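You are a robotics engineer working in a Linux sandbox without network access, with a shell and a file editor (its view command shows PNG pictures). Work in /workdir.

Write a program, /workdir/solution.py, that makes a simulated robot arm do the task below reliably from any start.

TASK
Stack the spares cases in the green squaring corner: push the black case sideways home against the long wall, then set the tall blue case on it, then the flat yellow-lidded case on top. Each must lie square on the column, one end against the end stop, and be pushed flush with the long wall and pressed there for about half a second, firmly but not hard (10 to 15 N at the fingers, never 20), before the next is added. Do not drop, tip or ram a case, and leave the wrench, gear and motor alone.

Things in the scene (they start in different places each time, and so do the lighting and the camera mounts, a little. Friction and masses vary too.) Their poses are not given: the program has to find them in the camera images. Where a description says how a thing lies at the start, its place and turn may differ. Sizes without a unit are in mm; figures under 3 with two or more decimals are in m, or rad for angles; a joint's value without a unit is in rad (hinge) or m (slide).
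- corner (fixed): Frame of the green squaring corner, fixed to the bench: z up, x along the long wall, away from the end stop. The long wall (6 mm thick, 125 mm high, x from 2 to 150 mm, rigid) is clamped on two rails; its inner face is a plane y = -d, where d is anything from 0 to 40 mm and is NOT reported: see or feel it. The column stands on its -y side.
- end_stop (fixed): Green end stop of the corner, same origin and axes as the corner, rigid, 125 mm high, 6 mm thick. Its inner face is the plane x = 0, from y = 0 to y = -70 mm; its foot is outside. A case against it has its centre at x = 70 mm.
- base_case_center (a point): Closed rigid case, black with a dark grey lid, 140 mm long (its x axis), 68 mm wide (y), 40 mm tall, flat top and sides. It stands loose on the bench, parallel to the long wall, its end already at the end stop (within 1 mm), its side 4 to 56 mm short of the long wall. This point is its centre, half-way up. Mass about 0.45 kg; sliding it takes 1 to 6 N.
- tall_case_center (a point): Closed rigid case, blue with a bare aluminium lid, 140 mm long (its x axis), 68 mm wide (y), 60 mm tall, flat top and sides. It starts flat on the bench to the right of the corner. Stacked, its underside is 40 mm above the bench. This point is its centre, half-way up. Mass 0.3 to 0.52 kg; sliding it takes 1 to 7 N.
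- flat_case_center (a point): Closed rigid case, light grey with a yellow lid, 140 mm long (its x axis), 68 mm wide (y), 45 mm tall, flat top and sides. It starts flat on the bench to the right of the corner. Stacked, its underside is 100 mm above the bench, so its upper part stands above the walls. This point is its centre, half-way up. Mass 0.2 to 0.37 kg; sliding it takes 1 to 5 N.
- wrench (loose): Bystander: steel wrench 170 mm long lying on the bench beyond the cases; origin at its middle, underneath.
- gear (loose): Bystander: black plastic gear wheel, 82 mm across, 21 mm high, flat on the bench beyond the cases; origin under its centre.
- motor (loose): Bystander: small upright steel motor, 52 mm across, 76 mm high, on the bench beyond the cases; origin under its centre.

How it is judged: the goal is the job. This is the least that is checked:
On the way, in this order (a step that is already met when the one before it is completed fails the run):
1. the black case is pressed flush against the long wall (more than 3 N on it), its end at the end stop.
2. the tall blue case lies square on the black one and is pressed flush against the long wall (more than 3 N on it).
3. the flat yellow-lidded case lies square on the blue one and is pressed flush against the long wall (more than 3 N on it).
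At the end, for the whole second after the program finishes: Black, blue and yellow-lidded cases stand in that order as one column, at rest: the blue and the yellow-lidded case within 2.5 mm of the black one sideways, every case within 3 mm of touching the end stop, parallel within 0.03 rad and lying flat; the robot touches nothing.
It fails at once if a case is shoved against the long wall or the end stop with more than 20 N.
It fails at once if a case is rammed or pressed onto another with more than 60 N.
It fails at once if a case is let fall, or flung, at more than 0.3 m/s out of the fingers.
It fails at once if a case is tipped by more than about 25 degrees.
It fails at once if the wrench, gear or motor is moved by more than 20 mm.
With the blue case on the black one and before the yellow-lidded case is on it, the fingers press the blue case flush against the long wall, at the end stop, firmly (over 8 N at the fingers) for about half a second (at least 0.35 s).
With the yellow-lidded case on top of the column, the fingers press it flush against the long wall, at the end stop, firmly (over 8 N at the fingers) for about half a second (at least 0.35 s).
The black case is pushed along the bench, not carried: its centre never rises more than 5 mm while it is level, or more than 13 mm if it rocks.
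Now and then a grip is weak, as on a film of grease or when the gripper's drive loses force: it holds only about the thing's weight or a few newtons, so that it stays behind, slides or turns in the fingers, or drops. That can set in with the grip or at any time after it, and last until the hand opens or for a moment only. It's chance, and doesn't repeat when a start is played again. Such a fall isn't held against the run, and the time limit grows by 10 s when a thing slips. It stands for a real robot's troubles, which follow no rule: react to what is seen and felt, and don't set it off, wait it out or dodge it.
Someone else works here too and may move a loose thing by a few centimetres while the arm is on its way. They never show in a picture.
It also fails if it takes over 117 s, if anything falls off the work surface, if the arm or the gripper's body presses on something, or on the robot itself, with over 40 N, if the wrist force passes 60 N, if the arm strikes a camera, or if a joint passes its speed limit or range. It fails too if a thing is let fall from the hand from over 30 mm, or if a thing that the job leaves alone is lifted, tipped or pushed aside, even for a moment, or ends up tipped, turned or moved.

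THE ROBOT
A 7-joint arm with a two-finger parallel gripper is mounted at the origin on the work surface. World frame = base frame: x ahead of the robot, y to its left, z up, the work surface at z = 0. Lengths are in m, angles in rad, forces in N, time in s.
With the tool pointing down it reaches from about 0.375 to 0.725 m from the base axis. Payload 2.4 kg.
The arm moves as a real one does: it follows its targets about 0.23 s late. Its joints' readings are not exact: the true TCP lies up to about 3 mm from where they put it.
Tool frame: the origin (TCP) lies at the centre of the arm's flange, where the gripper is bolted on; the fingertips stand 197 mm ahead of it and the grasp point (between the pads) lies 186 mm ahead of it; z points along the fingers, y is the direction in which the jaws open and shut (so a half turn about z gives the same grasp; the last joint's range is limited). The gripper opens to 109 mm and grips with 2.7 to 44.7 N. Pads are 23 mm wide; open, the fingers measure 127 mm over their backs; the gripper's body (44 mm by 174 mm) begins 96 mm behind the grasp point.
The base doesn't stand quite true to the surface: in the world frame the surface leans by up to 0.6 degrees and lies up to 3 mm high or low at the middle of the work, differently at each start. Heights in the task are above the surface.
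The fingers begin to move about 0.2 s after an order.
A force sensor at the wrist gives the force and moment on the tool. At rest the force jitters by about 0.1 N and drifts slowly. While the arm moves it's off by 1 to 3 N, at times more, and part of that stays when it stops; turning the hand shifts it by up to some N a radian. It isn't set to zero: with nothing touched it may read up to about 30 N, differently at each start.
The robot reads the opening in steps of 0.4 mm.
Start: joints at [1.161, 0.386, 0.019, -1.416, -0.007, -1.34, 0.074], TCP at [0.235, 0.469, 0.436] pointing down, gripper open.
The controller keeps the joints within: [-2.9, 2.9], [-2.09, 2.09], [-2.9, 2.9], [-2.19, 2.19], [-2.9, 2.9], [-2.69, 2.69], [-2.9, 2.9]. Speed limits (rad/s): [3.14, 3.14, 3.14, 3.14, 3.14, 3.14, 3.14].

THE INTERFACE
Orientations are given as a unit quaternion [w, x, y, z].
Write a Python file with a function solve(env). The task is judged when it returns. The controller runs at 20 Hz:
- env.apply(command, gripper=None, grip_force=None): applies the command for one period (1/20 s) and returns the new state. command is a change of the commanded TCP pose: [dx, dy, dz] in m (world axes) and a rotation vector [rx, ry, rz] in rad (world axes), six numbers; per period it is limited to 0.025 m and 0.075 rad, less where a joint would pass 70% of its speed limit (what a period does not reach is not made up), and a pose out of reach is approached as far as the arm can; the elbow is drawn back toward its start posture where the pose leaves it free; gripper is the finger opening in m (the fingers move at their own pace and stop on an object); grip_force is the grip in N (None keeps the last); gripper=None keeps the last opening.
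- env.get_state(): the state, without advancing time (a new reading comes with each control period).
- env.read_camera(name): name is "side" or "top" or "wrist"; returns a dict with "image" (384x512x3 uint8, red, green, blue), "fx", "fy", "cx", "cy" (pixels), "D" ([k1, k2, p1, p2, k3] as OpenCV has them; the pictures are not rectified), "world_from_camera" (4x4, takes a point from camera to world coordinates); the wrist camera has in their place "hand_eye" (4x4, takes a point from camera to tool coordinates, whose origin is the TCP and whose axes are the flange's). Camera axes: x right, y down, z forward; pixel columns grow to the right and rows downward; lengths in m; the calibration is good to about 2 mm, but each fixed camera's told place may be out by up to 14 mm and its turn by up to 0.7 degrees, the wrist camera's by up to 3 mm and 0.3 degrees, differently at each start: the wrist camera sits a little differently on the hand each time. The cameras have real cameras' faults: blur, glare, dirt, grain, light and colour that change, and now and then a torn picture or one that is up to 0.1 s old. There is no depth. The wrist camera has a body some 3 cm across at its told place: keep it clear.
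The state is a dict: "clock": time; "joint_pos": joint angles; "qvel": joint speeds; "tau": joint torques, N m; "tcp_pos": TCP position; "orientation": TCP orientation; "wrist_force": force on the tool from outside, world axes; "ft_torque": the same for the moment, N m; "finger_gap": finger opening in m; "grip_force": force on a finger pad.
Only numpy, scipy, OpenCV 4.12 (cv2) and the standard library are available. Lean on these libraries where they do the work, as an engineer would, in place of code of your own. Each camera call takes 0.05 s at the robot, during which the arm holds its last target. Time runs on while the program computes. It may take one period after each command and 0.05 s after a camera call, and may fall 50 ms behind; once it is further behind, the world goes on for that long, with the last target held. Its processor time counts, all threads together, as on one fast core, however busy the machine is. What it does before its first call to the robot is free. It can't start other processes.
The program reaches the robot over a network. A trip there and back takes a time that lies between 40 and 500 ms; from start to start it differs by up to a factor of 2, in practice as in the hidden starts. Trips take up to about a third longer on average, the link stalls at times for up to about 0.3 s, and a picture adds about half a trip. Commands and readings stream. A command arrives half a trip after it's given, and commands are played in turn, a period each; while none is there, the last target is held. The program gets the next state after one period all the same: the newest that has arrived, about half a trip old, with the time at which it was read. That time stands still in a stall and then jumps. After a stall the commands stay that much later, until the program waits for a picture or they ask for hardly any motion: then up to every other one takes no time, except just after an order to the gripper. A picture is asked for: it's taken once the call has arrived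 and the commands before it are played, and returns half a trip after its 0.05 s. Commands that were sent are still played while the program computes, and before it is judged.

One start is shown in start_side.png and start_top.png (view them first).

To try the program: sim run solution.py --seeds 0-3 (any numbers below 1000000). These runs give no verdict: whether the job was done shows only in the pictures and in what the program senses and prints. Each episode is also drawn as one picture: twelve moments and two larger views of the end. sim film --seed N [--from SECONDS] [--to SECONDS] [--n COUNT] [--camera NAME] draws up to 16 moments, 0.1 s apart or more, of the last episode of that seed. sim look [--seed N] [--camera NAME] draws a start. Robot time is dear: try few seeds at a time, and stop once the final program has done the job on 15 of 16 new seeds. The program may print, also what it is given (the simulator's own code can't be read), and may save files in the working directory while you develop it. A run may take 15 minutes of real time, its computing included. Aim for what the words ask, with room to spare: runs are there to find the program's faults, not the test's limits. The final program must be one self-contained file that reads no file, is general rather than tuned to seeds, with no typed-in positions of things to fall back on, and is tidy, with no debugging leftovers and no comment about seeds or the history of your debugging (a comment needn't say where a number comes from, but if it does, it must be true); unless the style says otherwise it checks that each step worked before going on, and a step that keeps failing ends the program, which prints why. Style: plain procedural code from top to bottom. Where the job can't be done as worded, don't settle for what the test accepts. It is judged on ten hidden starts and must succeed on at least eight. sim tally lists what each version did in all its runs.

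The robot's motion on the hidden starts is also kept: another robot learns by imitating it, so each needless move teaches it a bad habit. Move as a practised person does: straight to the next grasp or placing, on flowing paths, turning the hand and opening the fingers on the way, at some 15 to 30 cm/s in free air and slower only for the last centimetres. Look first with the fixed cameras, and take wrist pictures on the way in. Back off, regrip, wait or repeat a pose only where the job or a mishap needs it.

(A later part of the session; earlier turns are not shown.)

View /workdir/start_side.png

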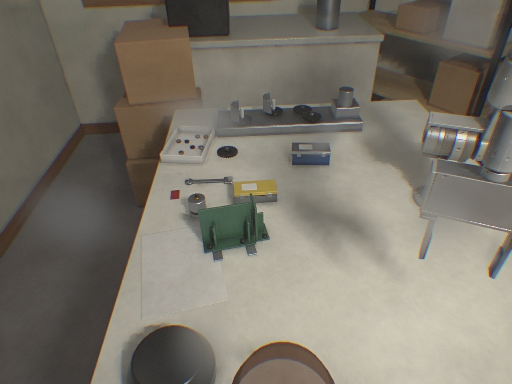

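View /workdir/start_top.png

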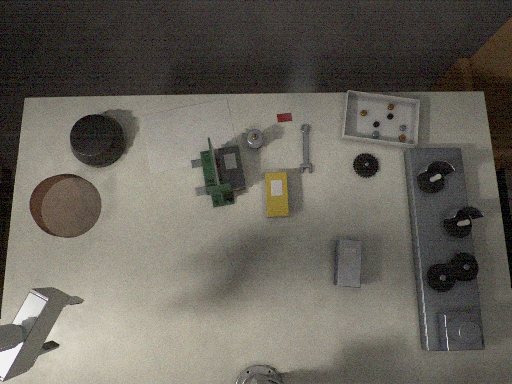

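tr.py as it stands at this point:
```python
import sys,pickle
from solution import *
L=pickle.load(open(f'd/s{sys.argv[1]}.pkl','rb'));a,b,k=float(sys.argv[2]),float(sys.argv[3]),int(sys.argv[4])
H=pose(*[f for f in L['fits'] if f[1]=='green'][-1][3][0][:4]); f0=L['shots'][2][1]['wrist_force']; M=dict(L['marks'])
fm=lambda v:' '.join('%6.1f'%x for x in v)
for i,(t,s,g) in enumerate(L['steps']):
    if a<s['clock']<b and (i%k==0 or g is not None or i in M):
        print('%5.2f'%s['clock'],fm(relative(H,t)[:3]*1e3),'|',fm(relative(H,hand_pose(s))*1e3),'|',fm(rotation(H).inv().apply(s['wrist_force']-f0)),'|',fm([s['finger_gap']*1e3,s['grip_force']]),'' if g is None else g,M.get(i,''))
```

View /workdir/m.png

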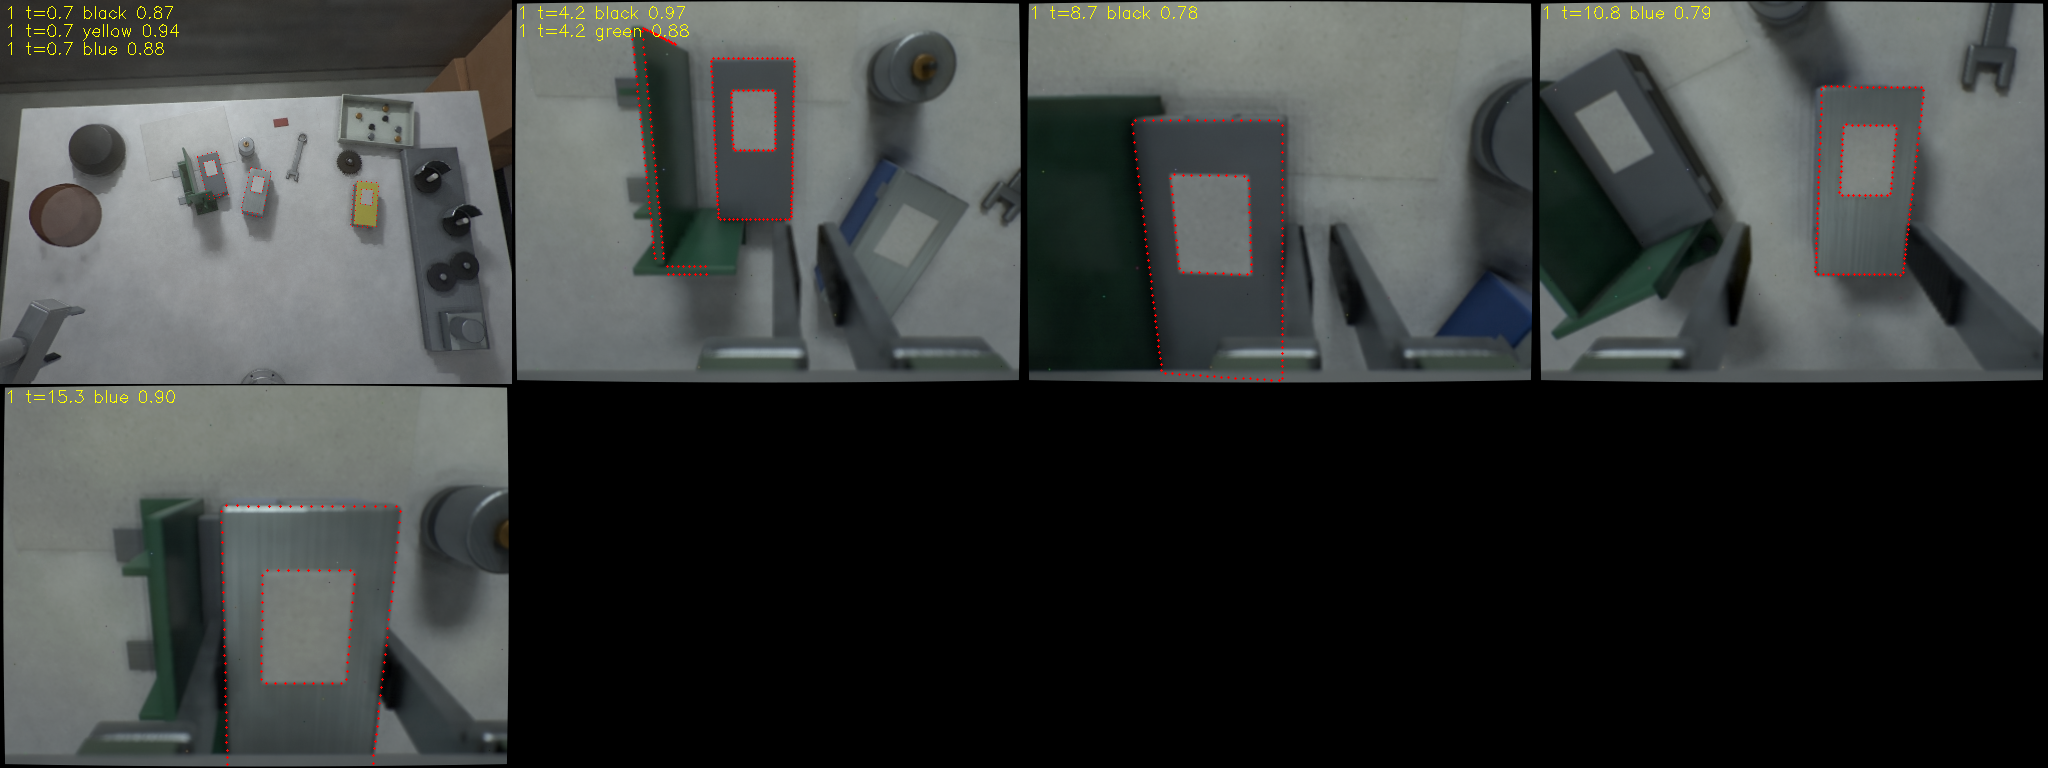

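```bash
cd /workdir; python3 tr.py 1 22.8 26 3; sim film --seed 1 --from 18.5 --to 25 --n 12 --camera wrist
```

```text
22.88   -0.6  -40.9   49.5 |   -0.2  -47.1   49.6    0.3   -0.9  100.6 |    0.3   -0.2    0.4 |   15.9    0.0  
23.01   -0.6  -39.0   49.4 |   -0.2  -45.4   49.5    0.3   -1.0  100.7 |    0.2   -0.2    0.5 |   15.9    0.0  
23.18   -0.6  -37.1   49.2 |   -0.2  -43.3   49.4    0.4   -0.9  100.7 |    0.3   -0.3    0.1 |   15.9    0.0  
23.33   -0.7  -35.3   49.1 |   -0.3  -41.3   49.2    0.4   -0.9  100.7 |   -0.2   -0.1    0.4 |   15.9    0.0  
23.48   -0.7  -33.4   48.9 |   -0.3  -39.4   49.1    0.4   -0.9  100.6 |    0.0   -0.4    0.2 |   15.9    0.0  
picture: /workdir/pics/part_0_1.png
```

View /workdir/pics/part_0_1.png

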